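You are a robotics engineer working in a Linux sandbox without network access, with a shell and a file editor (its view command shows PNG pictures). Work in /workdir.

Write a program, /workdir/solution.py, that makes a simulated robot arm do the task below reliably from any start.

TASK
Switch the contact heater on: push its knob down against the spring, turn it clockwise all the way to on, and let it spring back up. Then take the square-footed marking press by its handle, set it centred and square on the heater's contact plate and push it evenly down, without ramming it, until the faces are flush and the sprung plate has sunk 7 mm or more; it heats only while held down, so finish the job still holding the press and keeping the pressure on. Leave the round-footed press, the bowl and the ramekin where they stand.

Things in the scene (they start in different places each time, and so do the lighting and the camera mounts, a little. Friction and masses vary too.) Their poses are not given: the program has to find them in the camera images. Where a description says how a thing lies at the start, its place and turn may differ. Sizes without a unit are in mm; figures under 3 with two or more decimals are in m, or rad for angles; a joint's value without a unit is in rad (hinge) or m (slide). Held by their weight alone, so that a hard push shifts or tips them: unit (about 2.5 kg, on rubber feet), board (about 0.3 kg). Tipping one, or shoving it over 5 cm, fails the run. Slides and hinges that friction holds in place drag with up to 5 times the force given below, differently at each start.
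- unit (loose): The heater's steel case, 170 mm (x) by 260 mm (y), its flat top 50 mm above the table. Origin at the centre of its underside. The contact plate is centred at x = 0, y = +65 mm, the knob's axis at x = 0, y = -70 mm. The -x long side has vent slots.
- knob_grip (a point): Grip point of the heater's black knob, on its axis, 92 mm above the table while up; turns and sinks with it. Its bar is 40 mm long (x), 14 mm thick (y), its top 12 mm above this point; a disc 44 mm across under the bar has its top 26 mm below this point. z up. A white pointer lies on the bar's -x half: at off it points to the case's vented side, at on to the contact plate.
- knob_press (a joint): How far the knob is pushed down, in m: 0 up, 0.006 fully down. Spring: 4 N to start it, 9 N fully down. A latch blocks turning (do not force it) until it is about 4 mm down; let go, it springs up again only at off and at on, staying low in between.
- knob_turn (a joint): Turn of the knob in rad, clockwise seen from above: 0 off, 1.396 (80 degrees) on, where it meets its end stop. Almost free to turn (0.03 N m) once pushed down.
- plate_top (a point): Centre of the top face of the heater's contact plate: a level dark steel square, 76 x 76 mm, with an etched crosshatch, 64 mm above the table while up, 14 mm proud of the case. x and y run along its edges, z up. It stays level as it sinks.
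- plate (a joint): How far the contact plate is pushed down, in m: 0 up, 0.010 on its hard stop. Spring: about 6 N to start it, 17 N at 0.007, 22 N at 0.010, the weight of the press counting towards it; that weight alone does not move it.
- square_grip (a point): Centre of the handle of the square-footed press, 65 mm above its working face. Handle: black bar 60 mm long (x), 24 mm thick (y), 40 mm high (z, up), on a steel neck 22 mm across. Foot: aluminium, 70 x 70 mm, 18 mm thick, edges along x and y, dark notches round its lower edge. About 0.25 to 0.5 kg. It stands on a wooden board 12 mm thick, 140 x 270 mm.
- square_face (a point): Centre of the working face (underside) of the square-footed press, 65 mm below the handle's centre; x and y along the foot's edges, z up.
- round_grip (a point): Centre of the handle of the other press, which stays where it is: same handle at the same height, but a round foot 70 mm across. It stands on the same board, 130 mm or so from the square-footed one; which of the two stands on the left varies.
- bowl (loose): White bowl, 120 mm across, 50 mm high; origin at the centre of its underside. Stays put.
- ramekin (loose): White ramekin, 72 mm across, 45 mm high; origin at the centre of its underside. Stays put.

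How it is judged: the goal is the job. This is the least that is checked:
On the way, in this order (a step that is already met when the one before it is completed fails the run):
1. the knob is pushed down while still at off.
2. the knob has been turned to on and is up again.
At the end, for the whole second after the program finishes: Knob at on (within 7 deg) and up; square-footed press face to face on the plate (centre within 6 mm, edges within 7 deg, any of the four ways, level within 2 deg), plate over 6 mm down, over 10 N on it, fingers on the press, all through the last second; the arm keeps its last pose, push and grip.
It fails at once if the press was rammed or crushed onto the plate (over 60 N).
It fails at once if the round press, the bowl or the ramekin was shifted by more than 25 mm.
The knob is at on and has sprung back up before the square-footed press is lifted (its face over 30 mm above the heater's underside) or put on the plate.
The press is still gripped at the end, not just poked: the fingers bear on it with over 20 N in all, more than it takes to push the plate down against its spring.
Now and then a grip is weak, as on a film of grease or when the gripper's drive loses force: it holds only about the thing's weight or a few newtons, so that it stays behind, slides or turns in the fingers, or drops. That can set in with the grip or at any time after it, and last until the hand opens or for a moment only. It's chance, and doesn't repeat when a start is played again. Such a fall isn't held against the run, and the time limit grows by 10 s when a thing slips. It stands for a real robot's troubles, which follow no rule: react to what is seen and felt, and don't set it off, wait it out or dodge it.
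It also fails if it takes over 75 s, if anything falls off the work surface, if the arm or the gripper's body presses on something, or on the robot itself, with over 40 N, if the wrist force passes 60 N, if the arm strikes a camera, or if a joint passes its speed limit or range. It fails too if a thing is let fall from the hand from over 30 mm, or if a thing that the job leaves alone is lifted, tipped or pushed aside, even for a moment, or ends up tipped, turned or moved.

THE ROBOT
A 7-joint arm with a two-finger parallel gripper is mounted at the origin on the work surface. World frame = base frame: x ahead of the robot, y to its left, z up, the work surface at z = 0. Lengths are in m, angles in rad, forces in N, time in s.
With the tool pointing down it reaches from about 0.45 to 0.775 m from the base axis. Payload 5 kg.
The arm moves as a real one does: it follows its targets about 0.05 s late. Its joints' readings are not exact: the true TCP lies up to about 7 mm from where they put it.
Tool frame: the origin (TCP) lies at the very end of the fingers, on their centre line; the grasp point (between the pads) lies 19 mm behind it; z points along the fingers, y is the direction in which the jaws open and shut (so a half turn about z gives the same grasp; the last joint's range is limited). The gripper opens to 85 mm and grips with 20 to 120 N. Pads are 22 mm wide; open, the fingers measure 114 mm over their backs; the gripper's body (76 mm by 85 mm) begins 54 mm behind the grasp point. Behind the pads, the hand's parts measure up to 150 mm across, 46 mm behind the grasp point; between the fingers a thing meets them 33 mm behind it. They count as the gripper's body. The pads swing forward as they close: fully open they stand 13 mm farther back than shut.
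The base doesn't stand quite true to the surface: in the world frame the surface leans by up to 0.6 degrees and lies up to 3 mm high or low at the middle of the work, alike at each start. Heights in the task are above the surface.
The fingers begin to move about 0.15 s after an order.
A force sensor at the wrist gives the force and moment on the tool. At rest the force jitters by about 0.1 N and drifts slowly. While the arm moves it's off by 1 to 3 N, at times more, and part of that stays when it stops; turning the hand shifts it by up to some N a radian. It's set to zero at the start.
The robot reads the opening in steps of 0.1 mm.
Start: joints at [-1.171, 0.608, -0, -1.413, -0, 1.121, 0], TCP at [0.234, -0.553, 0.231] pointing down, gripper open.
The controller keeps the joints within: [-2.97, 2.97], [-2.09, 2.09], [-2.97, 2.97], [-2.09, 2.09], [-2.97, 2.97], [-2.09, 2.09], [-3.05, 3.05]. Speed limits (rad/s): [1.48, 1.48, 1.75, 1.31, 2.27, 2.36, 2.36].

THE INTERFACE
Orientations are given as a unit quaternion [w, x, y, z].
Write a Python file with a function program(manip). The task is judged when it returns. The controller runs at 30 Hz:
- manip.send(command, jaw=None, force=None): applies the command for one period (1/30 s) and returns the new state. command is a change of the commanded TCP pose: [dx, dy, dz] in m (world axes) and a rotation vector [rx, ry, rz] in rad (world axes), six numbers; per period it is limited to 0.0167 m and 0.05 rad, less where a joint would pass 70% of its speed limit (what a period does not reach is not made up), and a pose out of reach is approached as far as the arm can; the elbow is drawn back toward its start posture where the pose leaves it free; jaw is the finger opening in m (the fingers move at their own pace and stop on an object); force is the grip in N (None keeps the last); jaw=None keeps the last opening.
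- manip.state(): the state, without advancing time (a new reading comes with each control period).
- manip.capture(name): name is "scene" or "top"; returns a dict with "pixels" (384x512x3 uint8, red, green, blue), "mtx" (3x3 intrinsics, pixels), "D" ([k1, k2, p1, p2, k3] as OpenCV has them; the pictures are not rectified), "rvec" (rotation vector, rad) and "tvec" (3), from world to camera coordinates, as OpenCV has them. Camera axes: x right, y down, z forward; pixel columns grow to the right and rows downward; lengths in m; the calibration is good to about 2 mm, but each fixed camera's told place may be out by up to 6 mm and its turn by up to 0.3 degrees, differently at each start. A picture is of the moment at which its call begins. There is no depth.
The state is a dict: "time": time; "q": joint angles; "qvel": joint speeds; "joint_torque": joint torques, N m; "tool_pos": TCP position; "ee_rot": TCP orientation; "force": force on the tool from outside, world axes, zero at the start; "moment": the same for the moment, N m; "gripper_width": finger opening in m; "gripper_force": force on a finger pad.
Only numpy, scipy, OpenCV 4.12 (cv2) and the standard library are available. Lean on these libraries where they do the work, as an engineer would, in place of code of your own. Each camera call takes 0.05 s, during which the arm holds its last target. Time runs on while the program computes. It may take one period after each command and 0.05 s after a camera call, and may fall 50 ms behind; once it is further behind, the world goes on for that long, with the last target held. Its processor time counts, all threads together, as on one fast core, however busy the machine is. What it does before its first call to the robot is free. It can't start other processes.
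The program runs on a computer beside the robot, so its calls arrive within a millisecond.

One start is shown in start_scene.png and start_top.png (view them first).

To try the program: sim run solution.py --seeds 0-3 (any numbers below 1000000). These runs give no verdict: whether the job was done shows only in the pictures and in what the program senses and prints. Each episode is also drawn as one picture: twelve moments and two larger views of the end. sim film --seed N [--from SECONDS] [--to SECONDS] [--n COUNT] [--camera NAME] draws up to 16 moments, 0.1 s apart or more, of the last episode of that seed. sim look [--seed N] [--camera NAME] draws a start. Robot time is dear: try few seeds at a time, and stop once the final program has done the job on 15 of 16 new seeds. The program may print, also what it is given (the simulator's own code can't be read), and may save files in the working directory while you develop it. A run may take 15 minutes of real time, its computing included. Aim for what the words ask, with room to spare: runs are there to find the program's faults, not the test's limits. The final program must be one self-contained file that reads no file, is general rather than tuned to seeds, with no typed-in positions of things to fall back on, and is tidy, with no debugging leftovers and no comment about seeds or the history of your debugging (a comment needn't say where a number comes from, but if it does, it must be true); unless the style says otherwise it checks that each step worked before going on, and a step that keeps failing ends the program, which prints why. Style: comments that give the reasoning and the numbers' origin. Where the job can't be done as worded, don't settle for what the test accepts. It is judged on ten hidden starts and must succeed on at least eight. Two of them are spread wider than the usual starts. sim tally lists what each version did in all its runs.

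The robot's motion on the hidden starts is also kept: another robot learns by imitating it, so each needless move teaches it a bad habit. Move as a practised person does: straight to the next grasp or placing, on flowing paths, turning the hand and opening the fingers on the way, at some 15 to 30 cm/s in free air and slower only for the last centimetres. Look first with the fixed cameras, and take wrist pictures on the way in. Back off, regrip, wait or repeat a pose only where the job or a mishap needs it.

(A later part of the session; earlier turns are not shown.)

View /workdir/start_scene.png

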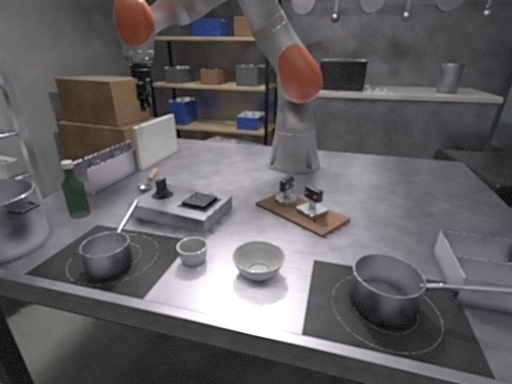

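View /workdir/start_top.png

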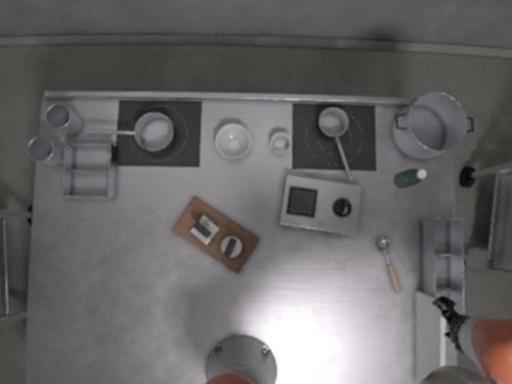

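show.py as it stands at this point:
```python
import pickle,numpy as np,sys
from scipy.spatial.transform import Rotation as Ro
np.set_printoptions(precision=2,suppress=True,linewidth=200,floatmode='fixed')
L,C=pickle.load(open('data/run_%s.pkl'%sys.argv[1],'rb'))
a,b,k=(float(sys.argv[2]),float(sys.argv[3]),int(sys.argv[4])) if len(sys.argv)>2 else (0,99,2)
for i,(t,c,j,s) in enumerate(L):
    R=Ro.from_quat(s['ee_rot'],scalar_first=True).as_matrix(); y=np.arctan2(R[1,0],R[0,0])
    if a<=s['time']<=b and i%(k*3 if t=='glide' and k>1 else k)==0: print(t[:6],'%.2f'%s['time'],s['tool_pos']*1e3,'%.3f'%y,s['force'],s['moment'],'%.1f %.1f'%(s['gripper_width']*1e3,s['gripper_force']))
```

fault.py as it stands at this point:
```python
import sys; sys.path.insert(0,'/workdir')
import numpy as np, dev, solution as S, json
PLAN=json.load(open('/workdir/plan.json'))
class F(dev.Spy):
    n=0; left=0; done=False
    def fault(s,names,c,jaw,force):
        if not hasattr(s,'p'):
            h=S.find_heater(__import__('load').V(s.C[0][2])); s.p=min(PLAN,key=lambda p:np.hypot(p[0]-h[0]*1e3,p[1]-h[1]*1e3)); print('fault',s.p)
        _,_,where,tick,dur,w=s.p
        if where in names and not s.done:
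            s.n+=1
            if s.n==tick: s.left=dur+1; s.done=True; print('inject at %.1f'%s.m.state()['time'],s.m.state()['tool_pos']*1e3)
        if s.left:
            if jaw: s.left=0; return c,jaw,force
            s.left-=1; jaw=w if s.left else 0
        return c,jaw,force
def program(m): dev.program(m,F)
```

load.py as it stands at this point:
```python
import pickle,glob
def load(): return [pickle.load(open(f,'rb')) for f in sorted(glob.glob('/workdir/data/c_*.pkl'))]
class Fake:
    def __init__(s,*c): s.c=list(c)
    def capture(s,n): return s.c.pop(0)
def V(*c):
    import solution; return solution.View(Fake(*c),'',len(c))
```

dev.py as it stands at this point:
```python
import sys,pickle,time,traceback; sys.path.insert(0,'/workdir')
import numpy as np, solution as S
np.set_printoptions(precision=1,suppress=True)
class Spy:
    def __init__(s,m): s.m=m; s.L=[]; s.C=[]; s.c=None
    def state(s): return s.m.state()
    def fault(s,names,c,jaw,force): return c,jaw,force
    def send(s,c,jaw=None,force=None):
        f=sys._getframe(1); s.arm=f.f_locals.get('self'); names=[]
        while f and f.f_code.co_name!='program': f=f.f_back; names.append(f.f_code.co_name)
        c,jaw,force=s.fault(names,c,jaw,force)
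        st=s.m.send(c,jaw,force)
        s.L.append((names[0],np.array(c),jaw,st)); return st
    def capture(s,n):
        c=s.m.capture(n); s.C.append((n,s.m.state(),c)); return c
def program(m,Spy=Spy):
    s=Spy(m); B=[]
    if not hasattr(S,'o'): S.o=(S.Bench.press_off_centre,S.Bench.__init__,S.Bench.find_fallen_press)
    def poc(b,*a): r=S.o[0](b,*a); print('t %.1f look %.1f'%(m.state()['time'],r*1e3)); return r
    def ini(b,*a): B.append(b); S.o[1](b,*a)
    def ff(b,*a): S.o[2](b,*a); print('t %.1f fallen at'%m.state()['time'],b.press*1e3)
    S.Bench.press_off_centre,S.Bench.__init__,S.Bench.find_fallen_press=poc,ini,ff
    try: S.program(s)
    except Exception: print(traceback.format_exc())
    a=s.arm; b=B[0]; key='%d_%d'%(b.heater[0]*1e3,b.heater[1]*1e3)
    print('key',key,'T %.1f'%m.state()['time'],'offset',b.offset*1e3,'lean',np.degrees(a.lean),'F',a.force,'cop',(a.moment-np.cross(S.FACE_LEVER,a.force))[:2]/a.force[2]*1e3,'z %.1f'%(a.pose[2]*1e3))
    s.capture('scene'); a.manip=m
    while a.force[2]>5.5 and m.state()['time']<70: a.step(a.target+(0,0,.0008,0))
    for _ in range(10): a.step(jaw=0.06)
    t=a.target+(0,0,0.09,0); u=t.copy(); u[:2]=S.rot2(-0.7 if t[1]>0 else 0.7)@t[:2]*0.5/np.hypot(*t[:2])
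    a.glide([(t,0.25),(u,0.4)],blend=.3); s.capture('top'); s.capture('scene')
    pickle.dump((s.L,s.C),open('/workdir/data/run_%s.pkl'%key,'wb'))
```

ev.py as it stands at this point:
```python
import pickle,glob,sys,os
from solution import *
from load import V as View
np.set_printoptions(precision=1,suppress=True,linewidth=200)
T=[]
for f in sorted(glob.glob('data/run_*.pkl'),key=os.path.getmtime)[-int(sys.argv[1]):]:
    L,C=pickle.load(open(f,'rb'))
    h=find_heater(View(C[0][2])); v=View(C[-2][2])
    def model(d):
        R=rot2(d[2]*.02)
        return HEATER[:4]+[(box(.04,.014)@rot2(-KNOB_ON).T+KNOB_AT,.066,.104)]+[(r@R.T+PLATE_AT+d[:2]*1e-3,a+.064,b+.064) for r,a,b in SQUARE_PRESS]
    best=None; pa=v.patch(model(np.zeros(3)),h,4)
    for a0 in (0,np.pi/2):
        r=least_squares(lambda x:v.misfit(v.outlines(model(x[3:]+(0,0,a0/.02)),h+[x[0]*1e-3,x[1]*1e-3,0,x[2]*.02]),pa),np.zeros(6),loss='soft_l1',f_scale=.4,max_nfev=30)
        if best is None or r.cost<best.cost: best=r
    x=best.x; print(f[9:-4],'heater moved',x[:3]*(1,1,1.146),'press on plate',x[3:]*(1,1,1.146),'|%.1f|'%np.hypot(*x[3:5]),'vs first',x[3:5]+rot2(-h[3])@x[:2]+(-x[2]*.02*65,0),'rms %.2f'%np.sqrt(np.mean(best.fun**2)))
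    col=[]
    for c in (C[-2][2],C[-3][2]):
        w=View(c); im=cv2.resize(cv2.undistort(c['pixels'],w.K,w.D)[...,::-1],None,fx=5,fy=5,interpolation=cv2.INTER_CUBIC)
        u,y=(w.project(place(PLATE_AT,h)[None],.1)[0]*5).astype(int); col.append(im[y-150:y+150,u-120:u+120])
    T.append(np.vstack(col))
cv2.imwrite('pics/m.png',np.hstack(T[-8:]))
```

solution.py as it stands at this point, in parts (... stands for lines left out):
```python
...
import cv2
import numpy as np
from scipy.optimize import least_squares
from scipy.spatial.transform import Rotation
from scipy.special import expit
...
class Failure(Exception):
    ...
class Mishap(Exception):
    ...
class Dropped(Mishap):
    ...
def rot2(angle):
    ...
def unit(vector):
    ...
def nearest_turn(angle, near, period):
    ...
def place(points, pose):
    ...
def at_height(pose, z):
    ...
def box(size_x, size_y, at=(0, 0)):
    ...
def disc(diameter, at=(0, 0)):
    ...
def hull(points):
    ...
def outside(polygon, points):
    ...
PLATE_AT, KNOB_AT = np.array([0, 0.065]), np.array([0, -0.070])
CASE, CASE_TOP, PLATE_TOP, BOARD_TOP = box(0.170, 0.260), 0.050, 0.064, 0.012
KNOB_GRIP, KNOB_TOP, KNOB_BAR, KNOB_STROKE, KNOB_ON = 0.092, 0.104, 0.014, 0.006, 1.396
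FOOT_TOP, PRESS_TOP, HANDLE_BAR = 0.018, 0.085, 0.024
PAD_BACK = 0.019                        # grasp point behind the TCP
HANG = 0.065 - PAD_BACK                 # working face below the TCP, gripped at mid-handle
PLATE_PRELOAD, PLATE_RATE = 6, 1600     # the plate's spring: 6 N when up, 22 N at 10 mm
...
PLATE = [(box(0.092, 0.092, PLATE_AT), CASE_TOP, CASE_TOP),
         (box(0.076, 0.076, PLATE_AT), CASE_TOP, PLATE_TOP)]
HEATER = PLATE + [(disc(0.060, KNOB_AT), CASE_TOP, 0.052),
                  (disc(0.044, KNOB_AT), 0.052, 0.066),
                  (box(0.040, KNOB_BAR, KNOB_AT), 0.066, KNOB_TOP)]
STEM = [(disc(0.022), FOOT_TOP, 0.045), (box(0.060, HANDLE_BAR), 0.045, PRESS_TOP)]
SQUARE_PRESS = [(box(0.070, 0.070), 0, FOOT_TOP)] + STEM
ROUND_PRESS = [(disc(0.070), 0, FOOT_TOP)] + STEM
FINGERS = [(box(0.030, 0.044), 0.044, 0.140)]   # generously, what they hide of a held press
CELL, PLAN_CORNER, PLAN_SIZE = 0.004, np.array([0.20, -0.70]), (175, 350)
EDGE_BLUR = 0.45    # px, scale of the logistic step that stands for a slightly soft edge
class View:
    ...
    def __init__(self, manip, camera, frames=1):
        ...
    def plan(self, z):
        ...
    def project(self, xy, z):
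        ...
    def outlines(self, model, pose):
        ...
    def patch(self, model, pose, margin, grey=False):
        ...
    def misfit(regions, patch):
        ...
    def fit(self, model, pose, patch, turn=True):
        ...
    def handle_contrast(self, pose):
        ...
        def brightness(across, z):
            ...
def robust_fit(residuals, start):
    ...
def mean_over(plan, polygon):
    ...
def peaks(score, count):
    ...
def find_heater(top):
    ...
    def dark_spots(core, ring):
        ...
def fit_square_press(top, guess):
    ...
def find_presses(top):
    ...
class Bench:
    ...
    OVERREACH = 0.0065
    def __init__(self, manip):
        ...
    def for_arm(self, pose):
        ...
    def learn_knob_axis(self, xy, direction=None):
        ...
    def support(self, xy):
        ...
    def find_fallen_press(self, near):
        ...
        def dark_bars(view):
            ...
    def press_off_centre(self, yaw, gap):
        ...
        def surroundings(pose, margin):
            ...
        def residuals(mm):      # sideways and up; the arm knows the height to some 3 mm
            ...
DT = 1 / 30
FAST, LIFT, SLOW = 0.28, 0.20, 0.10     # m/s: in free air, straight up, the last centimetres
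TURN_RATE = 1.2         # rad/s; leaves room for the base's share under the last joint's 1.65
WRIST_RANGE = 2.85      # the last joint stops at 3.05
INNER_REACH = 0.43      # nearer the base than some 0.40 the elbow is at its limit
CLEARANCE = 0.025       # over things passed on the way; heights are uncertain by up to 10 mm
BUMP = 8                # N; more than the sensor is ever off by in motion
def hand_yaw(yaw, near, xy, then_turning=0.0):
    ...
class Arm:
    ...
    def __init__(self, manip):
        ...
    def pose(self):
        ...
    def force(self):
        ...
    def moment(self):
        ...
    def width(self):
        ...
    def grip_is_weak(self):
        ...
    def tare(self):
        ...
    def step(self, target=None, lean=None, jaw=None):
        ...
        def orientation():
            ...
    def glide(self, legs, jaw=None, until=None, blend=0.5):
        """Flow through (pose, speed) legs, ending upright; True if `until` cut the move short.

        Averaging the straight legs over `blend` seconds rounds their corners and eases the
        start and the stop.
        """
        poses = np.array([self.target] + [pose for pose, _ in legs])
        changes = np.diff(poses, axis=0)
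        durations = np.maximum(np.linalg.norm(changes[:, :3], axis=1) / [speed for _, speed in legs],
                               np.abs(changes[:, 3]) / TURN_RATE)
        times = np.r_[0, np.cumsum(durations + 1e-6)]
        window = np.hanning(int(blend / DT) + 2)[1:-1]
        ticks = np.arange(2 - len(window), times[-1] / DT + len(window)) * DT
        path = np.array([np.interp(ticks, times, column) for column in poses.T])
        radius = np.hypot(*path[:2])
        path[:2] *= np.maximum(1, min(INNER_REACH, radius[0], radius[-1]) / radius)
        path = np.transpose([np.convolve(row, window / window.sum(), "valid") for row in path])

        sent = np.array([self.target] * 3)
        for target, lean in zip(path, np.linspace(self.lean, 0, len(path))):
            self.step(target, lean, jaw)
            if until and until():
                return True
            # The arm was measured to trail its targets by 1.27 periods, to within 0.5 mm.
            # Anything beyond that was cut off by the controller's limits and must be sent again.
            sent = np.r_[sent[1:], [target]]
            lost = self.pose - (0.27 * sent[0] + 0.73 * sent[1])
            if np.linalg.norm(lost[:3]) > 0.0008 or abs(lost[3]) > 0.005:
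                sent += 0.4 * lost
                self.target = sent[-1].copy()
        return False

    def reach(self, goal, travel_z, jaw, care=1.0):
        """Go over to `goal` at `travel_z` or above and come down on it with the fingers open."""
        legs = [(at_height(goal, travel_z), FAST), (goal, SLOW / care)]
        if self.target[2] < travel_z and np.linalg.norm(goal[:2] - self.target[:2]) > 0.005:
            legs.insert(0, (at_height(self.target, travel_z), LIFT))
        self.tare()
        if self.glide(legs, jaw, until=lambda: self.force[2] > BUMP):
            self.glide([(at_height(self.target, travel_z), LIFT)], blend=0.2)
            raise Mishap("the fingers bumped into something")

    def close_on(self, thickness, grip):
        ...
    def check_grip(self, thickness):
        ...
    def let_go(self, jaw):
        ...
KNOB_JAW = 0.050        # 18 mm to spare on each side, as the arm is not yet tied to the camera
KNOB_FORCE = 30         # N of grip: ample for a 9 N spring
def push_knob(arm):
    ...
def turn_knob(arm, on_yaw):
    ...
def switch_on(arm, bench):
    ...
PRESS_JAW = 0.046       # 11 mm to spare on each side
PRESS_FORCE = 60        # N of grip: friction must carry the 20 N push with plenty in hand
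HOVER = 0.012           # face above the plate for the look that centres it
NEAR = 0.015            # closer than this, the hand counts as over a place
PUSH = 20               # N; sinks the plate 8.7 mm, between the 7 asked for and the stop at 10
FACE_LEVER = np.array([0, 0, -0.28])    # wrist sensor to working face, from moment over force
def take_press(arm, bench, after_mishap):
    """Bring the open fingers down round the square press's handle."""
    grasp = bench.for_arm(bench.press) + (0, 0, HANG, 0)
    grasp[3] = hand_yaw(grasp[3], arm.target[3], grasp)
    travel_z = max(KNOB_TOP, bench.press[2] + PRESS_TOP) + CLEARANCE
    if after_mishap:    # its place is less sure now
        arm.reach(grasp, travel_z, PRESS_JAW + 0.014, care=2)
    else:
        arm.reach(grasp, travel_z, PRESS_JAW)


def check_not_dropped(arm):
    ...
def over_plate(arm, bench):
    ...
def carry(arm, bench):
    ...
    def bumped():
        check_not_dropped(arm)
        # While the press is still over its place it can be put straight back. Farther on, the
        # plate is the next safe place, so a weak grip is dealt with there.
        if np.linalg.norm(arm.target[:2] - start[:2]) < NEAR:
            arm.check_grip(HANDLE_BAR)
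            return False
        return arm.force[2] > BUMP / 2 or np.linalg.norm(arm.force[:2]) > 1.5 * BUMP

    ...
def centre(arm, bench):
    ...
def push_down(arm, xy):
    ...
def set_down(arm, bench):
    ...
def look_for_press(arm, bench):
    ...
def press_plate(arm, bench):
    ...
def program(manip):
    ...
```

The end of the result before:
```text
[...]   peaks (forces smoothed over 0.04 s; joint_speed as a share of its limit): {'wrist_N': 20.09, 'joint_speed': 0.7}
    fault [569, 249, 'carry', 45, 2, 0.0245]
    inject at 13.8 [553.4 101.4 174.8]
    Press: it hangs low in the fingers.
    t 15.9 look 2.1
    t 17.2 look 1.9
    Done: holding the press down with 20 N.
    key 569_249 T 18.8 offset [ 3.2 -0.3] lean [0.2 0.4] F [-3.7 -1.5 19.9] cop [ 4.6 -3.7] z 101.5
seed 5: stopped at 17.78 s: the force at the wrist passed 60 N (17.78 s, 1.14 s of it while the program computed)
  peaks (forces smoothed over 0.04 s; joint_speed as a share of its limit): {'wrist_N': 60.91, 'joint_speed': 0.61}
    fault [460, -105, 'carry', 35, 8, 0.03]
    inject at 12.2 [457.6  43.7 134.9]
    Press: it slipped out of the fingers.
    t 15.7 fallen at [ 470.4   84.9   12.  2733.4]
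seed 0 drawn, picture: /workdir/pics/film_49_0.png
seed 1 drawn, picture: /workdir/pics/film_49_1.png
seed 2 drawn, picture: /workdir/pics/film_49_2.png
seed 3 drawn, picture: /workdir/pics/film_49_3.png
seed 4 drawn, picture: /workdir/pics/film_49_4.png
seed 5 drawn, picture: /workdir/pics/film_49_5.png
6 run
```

```bash
cd /workdir; python3 show.py 468_-297 9 16 1 | awk '$NF>0 && $NF<57 && $(NF-1)>22'; sim film --seed 5 --from 12.2 --to 17.7 --n 12; sim film --seed 0 --from 13.7 --to 15.2 --n 12
```

View /workdir/pics/film_49_5.png

View /workdir/pics/film_49_0.png

```text
close_ 10.96 [409.33 203.66  58.00] -0.989 [1.41 1.44 0.92] [ 0.20 -0.35  0.00] 24.8 1.0
close_ 10.99 [409.38 203.68  58.04] -0.989 [-1.30 -0.60 17.13] [-0.64  1.04 -0.02] 23.9 24.9
glide 11.99 [416.91 155.84 134.83] -1.075 [-0.37  0.33 -3.06] [0.02 0.04 0.01] 23.5 46.7
glide 12.03 [418.26 146.77 134.97] -1.091 [-0.26 -0.29 -1.67] [0.01 0.02 0.01] 23.7 32.6
picture: /workdir/pics/part_0_5.png
picture: /workdir/pics/part_1_0.png
```

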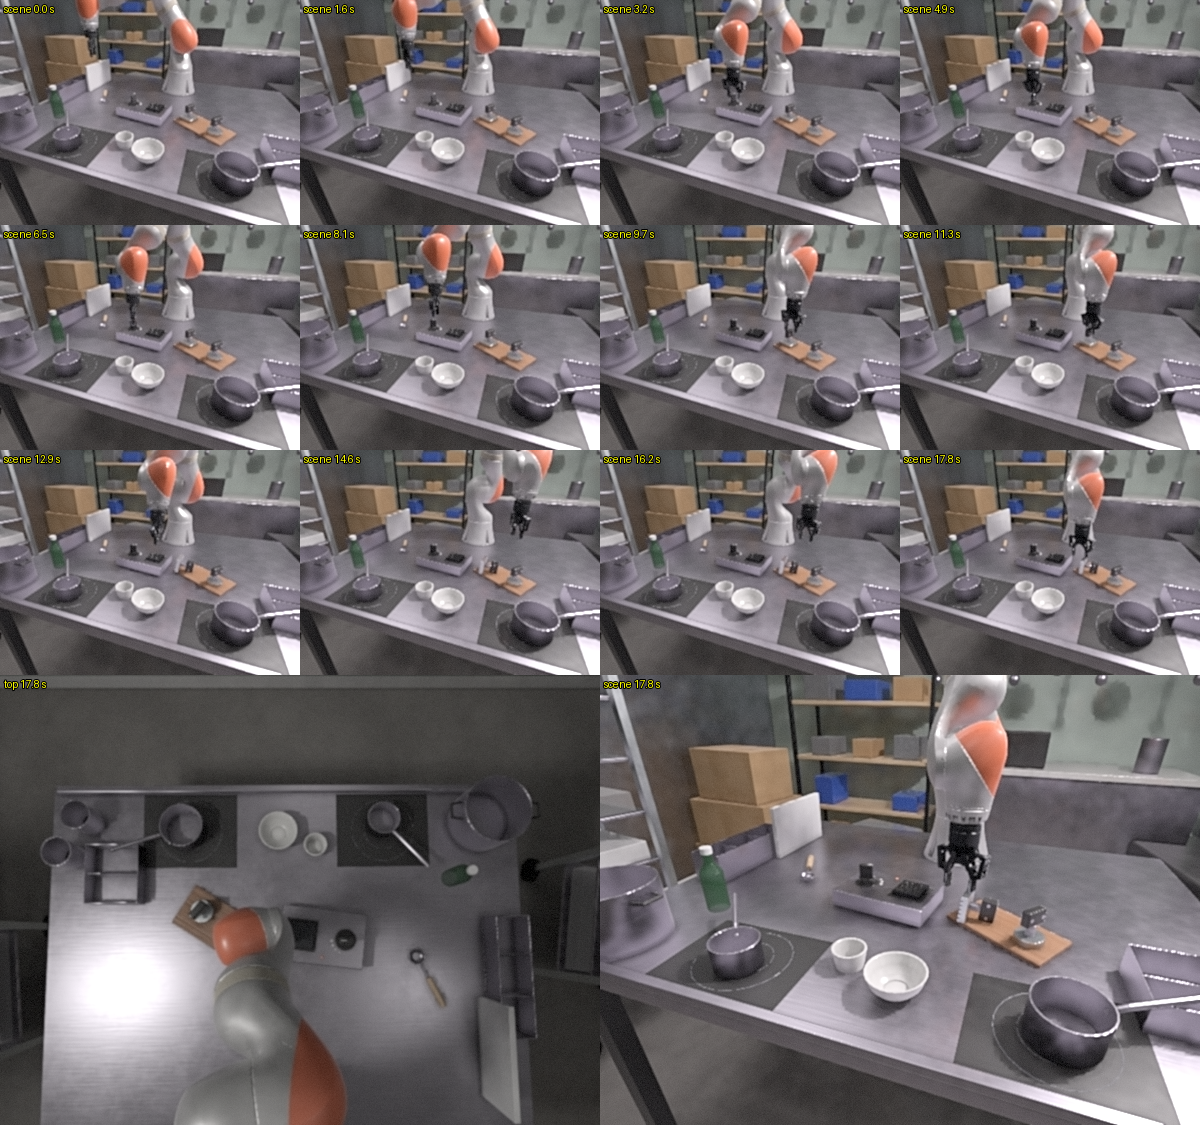

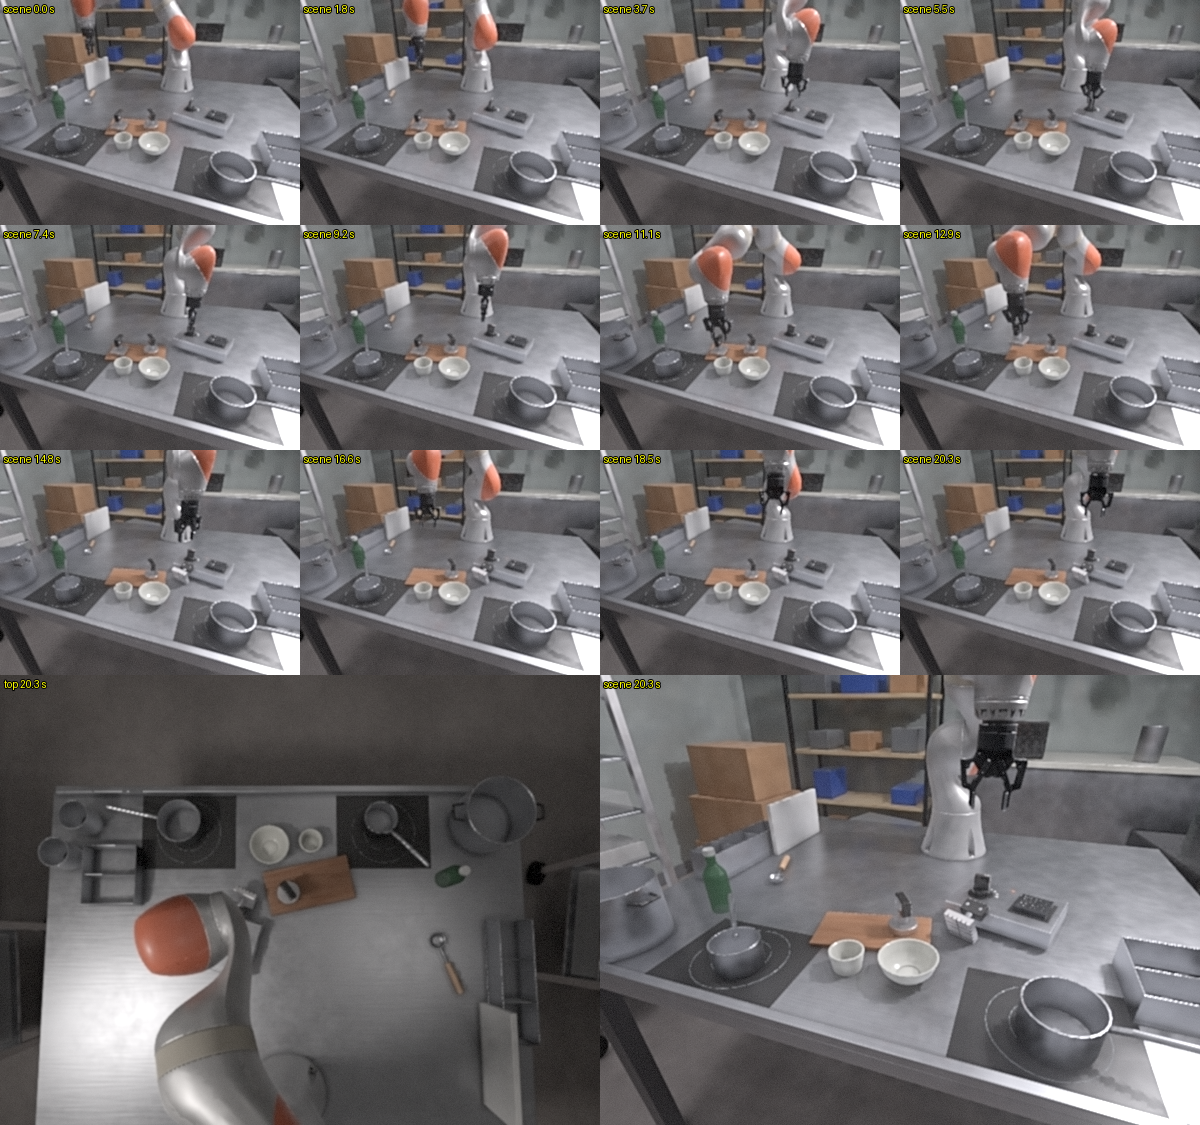

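```bash
cd /workdir; python3 - <<'E'
s=open('solution.py').read()
def rep(a,b):
    global s
    assert s.count(a)==1,a
    s=s.replace(a,b)
rep('''    def reach(self, goal, travel_z, jaw, care=1.0):''','''    def reach(self, goal, travel_z, jaw, descent=SLOW):''')
rep('(goal, SLOW / care)]','(goal, descent)]')
rep('''    if after_mishap:    # its place is less sure now
        arm.reach(grasp, travel_z, PRESS_JAW + 0.014, care=2)''','''    if after_mishap:    # its place is less sure now: open wider, and come slowly enough to stop
        arm.reach(grasp, travel_z, PRESS_JAW + 0.014, descent=0.025)''')
rep('''            return False
        return arm.force[2] > BUMP / 2''','''            return False
        if arm.grip_is_weak:
            arm.grip = 120      # squeeze as hard as the gripper can, to get it there
        return arm.force[2] > BUMP / 2''')
open('solution.py','w').write(s)
s=open('dev.py').read()
s=s.replace("def ff(b,*a): S.o[2](b,*a);","def ff(b,*a):\n        pickle.dump(([c[2] for c in s.C[:4]],[m.capture(n) for n in ('top','top','scene','scene')],a),open('/workdir/data/fall_%d_%d.pkl'%(b.heater[0]*1e3,time.time()%1e5),'wb')); S.o[2](b,*a);")
open('dev.py','w').write(s)
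E
cat > plan.json <<'E'
[[469,219,"carry",21,8,0.03],[589,-178,"carry",32,8,0.03],[452,190,"carry",36,8,0.03],[491,-299,"carry",28,8,0.03],[569,249,"carry",52,8,0.03],[460,-105,"carry",35,8,0.03]]
E
sim run fault.py --seeds 0-5 | grep -v -e printed -e drawn
cat > t11.py <<'E'
import pickle,glob,os
import solution as S; from solution import *; from load import *
np.set_printoptions(precision=1,suppress=True,linewidth=220)
T=[]; o=S.fit_square_press
for f in sorted(glob.glob('data/fall_*'),key=os.path.getmtime):
    c0,c1,(near,)=pickle.load(open(f,'rb')); S.fit_square_press=o; b=Bench(Fake(*c0)); b.manip=Fake(*c1); print(f)
    def spy(top,g): p,e=o(top,g); print('   ',p*1e3,'err %.2f contrast %.2f'%(e,top.handle_contrast(p))); return p,e
    S.fit_square_press=spy
    try: b.find_fallen_press(near); ok=True; print('  ->',b.press*1e3)
    except Failure as e: ok=False; print('  ',e)
    col=[]
    for c in (c1[0],c1[2]):
        w=V(c); im=cv2.resize(cv2.undistort(c['pixels'],w.K,w.D)[...,::-1],None,fx=4,fy=4,interpolation=cv2.INTER_CUBIC)
        if ok:
            for q in np.concatenate(w.outlines(SQUARE_PRESS[::2],b.press)): cv2.circle(im,tuple(np.round(q*4+1.5).astype(int)),2,(0,255,0),-1)
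        a,y=(w.project(near[None],.04)[0]*4).astype(int); col.append(im[y-150:y+150,a-160:a+160])
    T.append(np.vstack(col))
cv2.imwrite('pics/m.png',np.hstack(T[-6:]))
E
OMP_NUM_THREADS=1 python3 t11.py
```

View /workdir/pics/m.png

```text
seed 0: stopped at 14.63 s: the force at the wrist passed 60 N (14.63 s, 0.53 s of it while the program computed)
  peaks (forces smoothed over 0.04 s; joint_speed as a share of its limit): {'wrist_N': 66.58, 'joint_speed': 0.62}
    fault [469, 219, 'carry', 21, 8, 0.03]
    inject at 13.2 [ 651.3 -147.4  136. ]
    Press: the grip is weak.
seed 1: ran (19.0 s, 1.05 s of it while the program computed)
  peaks (forces smoothed over 0.04 s; joint_speed as a share of its limit): {'wrist_N': 18.57, 'joint_speed': 0.43}
    fault [589, -178, 'carry', 32, 8, 0.03]
    inject at 12.2 [515.4 116.  168. ]
    Press: it slipped out of the fingers.
    Stopped: the press fell and is not to be seen standing upright.
    key 589_-178 T 15.7 offset [  3.8 -11.1] lean [0. 0.] F [0.6 0.8 0.1] cop [-2592.1  2437.9] z 180.0
seed 2: ran (57.91 s, 4.06 s of it while the program computed)
  peaks (forces smoothed over 0.04 s; joint_speed as a share of its limit): {'wrist_N': 30.75, 'joint_speed': 0.59}
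    fault [452, 190, 'carry', 36, 8, 0.03]
    inject at 13.0 [465.  -82.  174.9]
    Press: it slipped out of the fingers.
    t 16.6 fallen at [ 350.5   30.6    0.  1188.1]
    Press: the fingers bumped into something.
    t 23.4 fallen at [ 351.5   30.5    0.  1132.3]
    Press: the fingers bumped into something.
    t 30.2 fallen at [ 350.8   30.6    0.  1187.8]
    Press: the fingers bumped into something.
    t 37.0 fallen at [ 351.2   30.6    0.  1126.5]
    Press: the fingers bumped into something.
    t 43.8 fallen at [ 350.5   30.5    0.  1172.2]
    Press: the fingers bumped into something.
    t 50.5 fallen at [ 350.7   30.7    0.  1185.3]
    Press: the fingers bumped into something.
    Stopped: the press could not be held down on the plate.
    key 453_190 T 54.7 offset [-5.3 -2.1] lean [0. 0.] F [0.7 1.1 2.9] cop [-46.6  67.6] z 128.2
seed 3: ran (28.68 s, 0.92 s of it while the program computed)
  peaks (forces smoothed over 0.04 s; joint_speed as a share of its limit): {'wrist_N': 19.14, 'joint_speed': 0.47}
    fault [491, -299, 'carry', 28, 8, 0.03]
    inject at 11.9 [512.   11.6 135. ]
    Press: it slipped out of the fingers.
    t 15.4 fallen at [ 508.9  -99.4    0.  2461.1]
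    t 23.4 look 1.2
    Done: holding the press down with 19 N.
    key 491_-299 T 24.9 offset [-0.5  3.1] lean [-0.7  0.4] F [-3.6 -0.9 19.4] cop [2.5 3.1] z 101.9
seed 4: ran (61.81 s, 3.89 s of it while the program computed)
  peaks (forces smoothed over 0.04 s; joint_speed as a share of its limit): {'wrist_N': 21.72, 'joint_speed': 0.71}
    fault [569, 249, 'carry', 52, 8, 0.03]
    inject at 14.1 [562.8 166.  174.9]
    Press: it slipped out of the fingers.
    t 17.7 fallen at [ 594.2  309.3   64.  2889.4]
    Press: the fingers bumped into something.
    t 25.2 fallen at [ 594.3  309.5   64.  2879.8]
    Press: the fingers bumped into something.
    t 32.4 fallen at [ 594.2  309.6   64.  2882.2]
    Press: the fingers bumped into something.
    t 39.6 fallen at [ 594.2  309.5   64.  2884.6]
    Press: the fingers bumped into something.
    t 46.8 fallen at [ 594.1  309.4   64.  2886.4]
    Press: the fingers bumped into something.
    t 54.0 fallen at [ 594.2  309.5   64.  2884.4]
    Press: the fingers bumped into something.
    Stopped: the press could not be held down on the plate.
    key 569_249 T 58.3 offset [ 3.3 -0.3] lean [0. 0.] F [ 1.3 -0.2  1.5] cop [ 28.3 225.8] z 174.4
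seed 5: ran (57.42 s, 4.63 s of it while the program computed)
  peaks (forces smoothed over 0.04 s; joint_speed as a share of its limit): {'wrist_N': 45.62, 'joint_speed': 0.6}
    fault [460, -105, 'carry', 35, 8, 0.03]
    inject at 12.4 [457.7  43.8 134.9]
    Press: it slipped out of the fingers.
    t 16.1 fallen at [ 469.8   82.5   12.  2731.9]
    Press: the fingers bumped into something.
    t 22.6 fallen at [ 473.6   80.1   12.  2831.7]
    Press: the fingers bumped into something.
    t 29.5 fallen at [ 473.3   81.4   12.  2817.3]
    Press: the fingers bumped into something.
    t 36.4 fallen at [ 473.6   80.1   12.  2813.4]
    Press: the fingers bumped into something.
    t 43.2 fallen at [ 473.4   80.6   12.  2852.9]
    Press: the fingers bumped into something.
    t 50.1 fallen at [ 473.6   80.8   12.  2816.6]
    Press: the fingers bumped into something.
    Stopped: the press could not be held down on the plate.
    key 460_-105 T 54.2 offset [ 0.9 -1.8] lean [0. 0.] F [ 0.1 -0.7  2.4] cop [63.6  6.7] z 128.6
6 run
data/fall_453_19000.pkl
    [ 350.4   30.2    0.  1168.1] err 0.60 contrast 0.56
    [ 373.4  -21.3    0.  2225.4] err 0.72 contrast 0.23
    [ 438.2  113.2   50.  3428.5] err 0.65 contrast 0.52
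    [ 351.7   32.     0.  1085.7] err 0.62 contrast 0.52
  -> [ 350.4   30.2    0.  1168.1]
data/fall_589_19008.pkl
    [ 548.8   40.9   12.  1485.3] err 0.78 contrast 0.34
    [ 466.2   30.4   12.  2719. ] err 0.56 contrast 0.14
    [ 573.7  -14.6    0.  2466.5] err 0.85 contrast 0.30
    [531.3  -2.9   0.  918.1] err 0.79 contrast 0.35
   the press fell and is not to be seen standing upright
data/fall_491_19012.pkl
    [ 508.8  -99.3    0.  2451.4] err 0.53 contrast 0.68
    [ 472.5 -142.3    0.   538.8] err 0.91 contrast 0.17
    [ 515.2   31.3   12.  3045.5] err 0.52 contrast -0.00
    [ 509.3  -64.5    0.  1595.9] err 0.74 contrast -0.01
  -> [ 508.8  -99.3    0.  2451.4]
data/fall_453_19024.pkl
    [ 351.2   30.4    0.  1132.1] err 0.61 contrast 0.53
    [ 372.5  -22.6    0.  2233.3] err 0.74 contrast 0.22
    [ 438.5  112.8   50.  2784.5] err 0.59 contrast 0.47
    [319.7  -8.    0.  668.1] err 0.78 contrast 0.18
  -> [ 351.2   30.4    0.  1132.1]
data/fall_569_19044.pkl
    [ 594.3  309.3   64.  2895.3] err 0.62 contrast 0.45
    [543.7 289.7  64.  866.2] err 0.68 contrast 0.53
    [606.9 252.4  50.  771.3] err 0.88 contrast 0.32
    [ 548.8  166.6   50.  2421.1] err 0.54 contrast 0.53
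  -> [ 594.3  309.3   64.  2895.3]
data/fall_453_19047.pkl
    [ 350.4   30.5    0.  1173.4] err 0.61 contrast 0.57
    [ 371.3  -23.2    0.  2237.8] err 0.74 contrast 0.21
    [ 438.7  112.7   50.  2783.2] err 0.59 contrast 0.47
    [318.6  -5.7   0.  624.6] err 0.78 contrast 0.17
  -> [ 350.4   30.5    0.  1173.4]
data/fall_460_19064.pkl
    [ 487.8  144.4   12.  1721.6] err 0.72 contrast 0.66
    [ 469.8   82.5   12.  2731.8] err 0.56 contrast 0.55
    [ 442.    98.1   12.  2533.7] err 0.70 contrast 0.36
    [ 456.2 -169.3   50.   216. ] err 0.51 contrast 0.36
  -> [ 469.8   82.5   12.  2731.8]
data/fall_569_19067.pkl
    [ 594.5  309.5   64.  2877.8] err 0.62 contrast 0.46
    [542.3 291.1  64.  871.2] err 0.69 contrast 0.54
    [609.5 253.6  50.  811.3] err 0.86 contrast 0.34
    [ 549.3  167.6   50.  2470.7] err 0.54 contrast 0.50
  -> [ 594.5  309.5   64.  2877.8]
data/fall_453_19070.pkl
    [ 350.7   30.4    0.  1150.7] err 0.61 contrast 0.55
    [ 373.1  -22.2    0.  2205.1] err 0.74 contrast 0.22
    [ 438.8  114.7   50.  2794.4] err 0.59 contrast 0.41
    [319.9  -8.    0.  669.4] err 0.78 contrast 0.17
  -> [ 350.7   30.4    0.  1150.7]
data/fall_460_19088.pkl
    [ 473.    81.4   12.  2839.5] err 0.61 contrast 0.94
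    [ 488.2  145.2   12.  1718.2] err 0.75 contrast 0.45
    [ 438.3   98.9   12.  2514.2] err 0.74 contrast 0.53
    [552.5 100.    0.  578.2] err 0.81 contrast -0.03
  -> [ 473.    81.4   12.  2839.5]
data/fall_569_19089.pkl
    [ 594.3  309.5   64.  2889. ] err 0.62 contrast 0.47
    [542.3 291.4  64.  871.1] err 0.69 contrast 0.55
    [607.9 252.8  50.  783.4] err 0.87 contrast 0.33
    [ 548.7  166.7   50.  2472.5] err 0.54 contrast 0.52
  -> [ 594.3  309.5   64.  2889. ]
data/fall_453_19092.pkl
    [ 351.4   30.6    0.  1122.7] err 0.60 contrast 0.53
    [ 372.1  -23.2    0.  2234.8] err 0.74 contrast 0.21
    [ 438.5  113.6   50.  2790.4] err 0.59 contrast 0.45
    [319.6  -7.9   0.  669.1] err 0.78 contrast 0.17
  -> [ 351.4   30.6    0.  1122.7]
data/fall_569_19109.pkl
    [ 594.4  309.6   64.  2876.1] err 0.62 contrast 0.46
    [542.3 291.3  64.  874.5] err 0.69 contrast 0.55
    [607.8 253.1  50.  821.6] err 0.87 contrast 0.34
    [ 549.1  167.9   50.  2480.5] err 0.54 contrast 0.51
  -> [ 594.4  309.6   64.  2876.1]
data/fall_460_19110.pkl
    [ 473.5   80.4   12.  2853.4] err 0.57 contrast 0.90
    [ 488.   145.    12.  2992.6] err 0.78 contrast 0.55
    [ 438.7   98.3   12.  2474.9] err 0.74 contrast 0.53
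    [554.4  99.7   0.  581. ] err 0.81 contrast -0.02
  -> [ 473.5   80.4   12.  2853.4]
data/fall_453_19114.pkl
    [ 350.6   30.5    0.  1190. ] err 0.60 contrast 0.57
    [ 372.1  -22.7    0.  2219.6] err 0.74 contrast 0.21
    [ 438.4  112.8   50.  2792.3] err 0.59 contrast 0.47
    [318.4  -5.5   0.  627.9] err 0.78 contrast 0.17
  -> [ 350.6   30.5    0.  1190. ]
data/fall_569_19131.pkl
    [ 594.1  309.5   64.  2880.1] err 0.62 contrast 0.46
    [542.3 291.4  64.  867.5] err 0.69 contrast 0.54
    [608.9 252.9  50.  837.3] err 0.87 contrast 0.33
    [ 549.7  168.    50.  2452.3] err 0.53 contrast 0.51
  -> [ 594.1  309.5   64.  2880.1]
data/fall_460_19135.pkl
    [ 473.3   81.3   12.  2814.2] err 0.61 contrast 0.93
    [ 487.6  140.1   12.  2961.4] err 0.76 contrast 0.58
    [ 438.7   98.4   12.  2512.6] err 0.74 contrast 0.56
    [552.5 100.4   0.  573.3] err 0.81 contrast -0.03
  -> [ 473.3   81.3   12.  2814.2]
data/fall_569_19152.pkl
    [ 594.1  309.5   64.  2883.3] err 0.63 contrast 0.46
    [542.2 291.3  64.  871.1] err 0.69 contrast 0.54
    [609.5 253.7  50.  809.1] err 0.87 contrast 0.34
    [ 548.8  167.3   50.  2480.9] err 0.53 contrast 0.51
  -> [ 594.1  309.5   64.  2883.3]
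data/fall_460_19159.pkl
    [ 473.4   81.    12.  2805.4] err 0.61 contrast 0.91
    [ 488.1  145.3   12.  1718.2] err 0.75 contrast 0.45
    [ 438.1   99.    12.  2487.6] err 0.75 contrast 0.52
    [552.3 100.3   0.  575.6] err 0.80 contrast -0.03
  -> [ 473.4   81.    12.  2805.4]
data/fall_460_19182.pkl
    [ 473.5   80.5   12.  2857.3] err 0.58 contrast 0.91
    [ 487.7  145.5   12.  1720.7] err 0.75 contrast 0.43
    [ 439.3   98.    12.  2480.7] err 0.73 contrast 0.54
    [552.2 100.1   0.  574.9] err 0.80 contrast -0.03
  -> [ 473.5   80.5   12.  2857.3]
```

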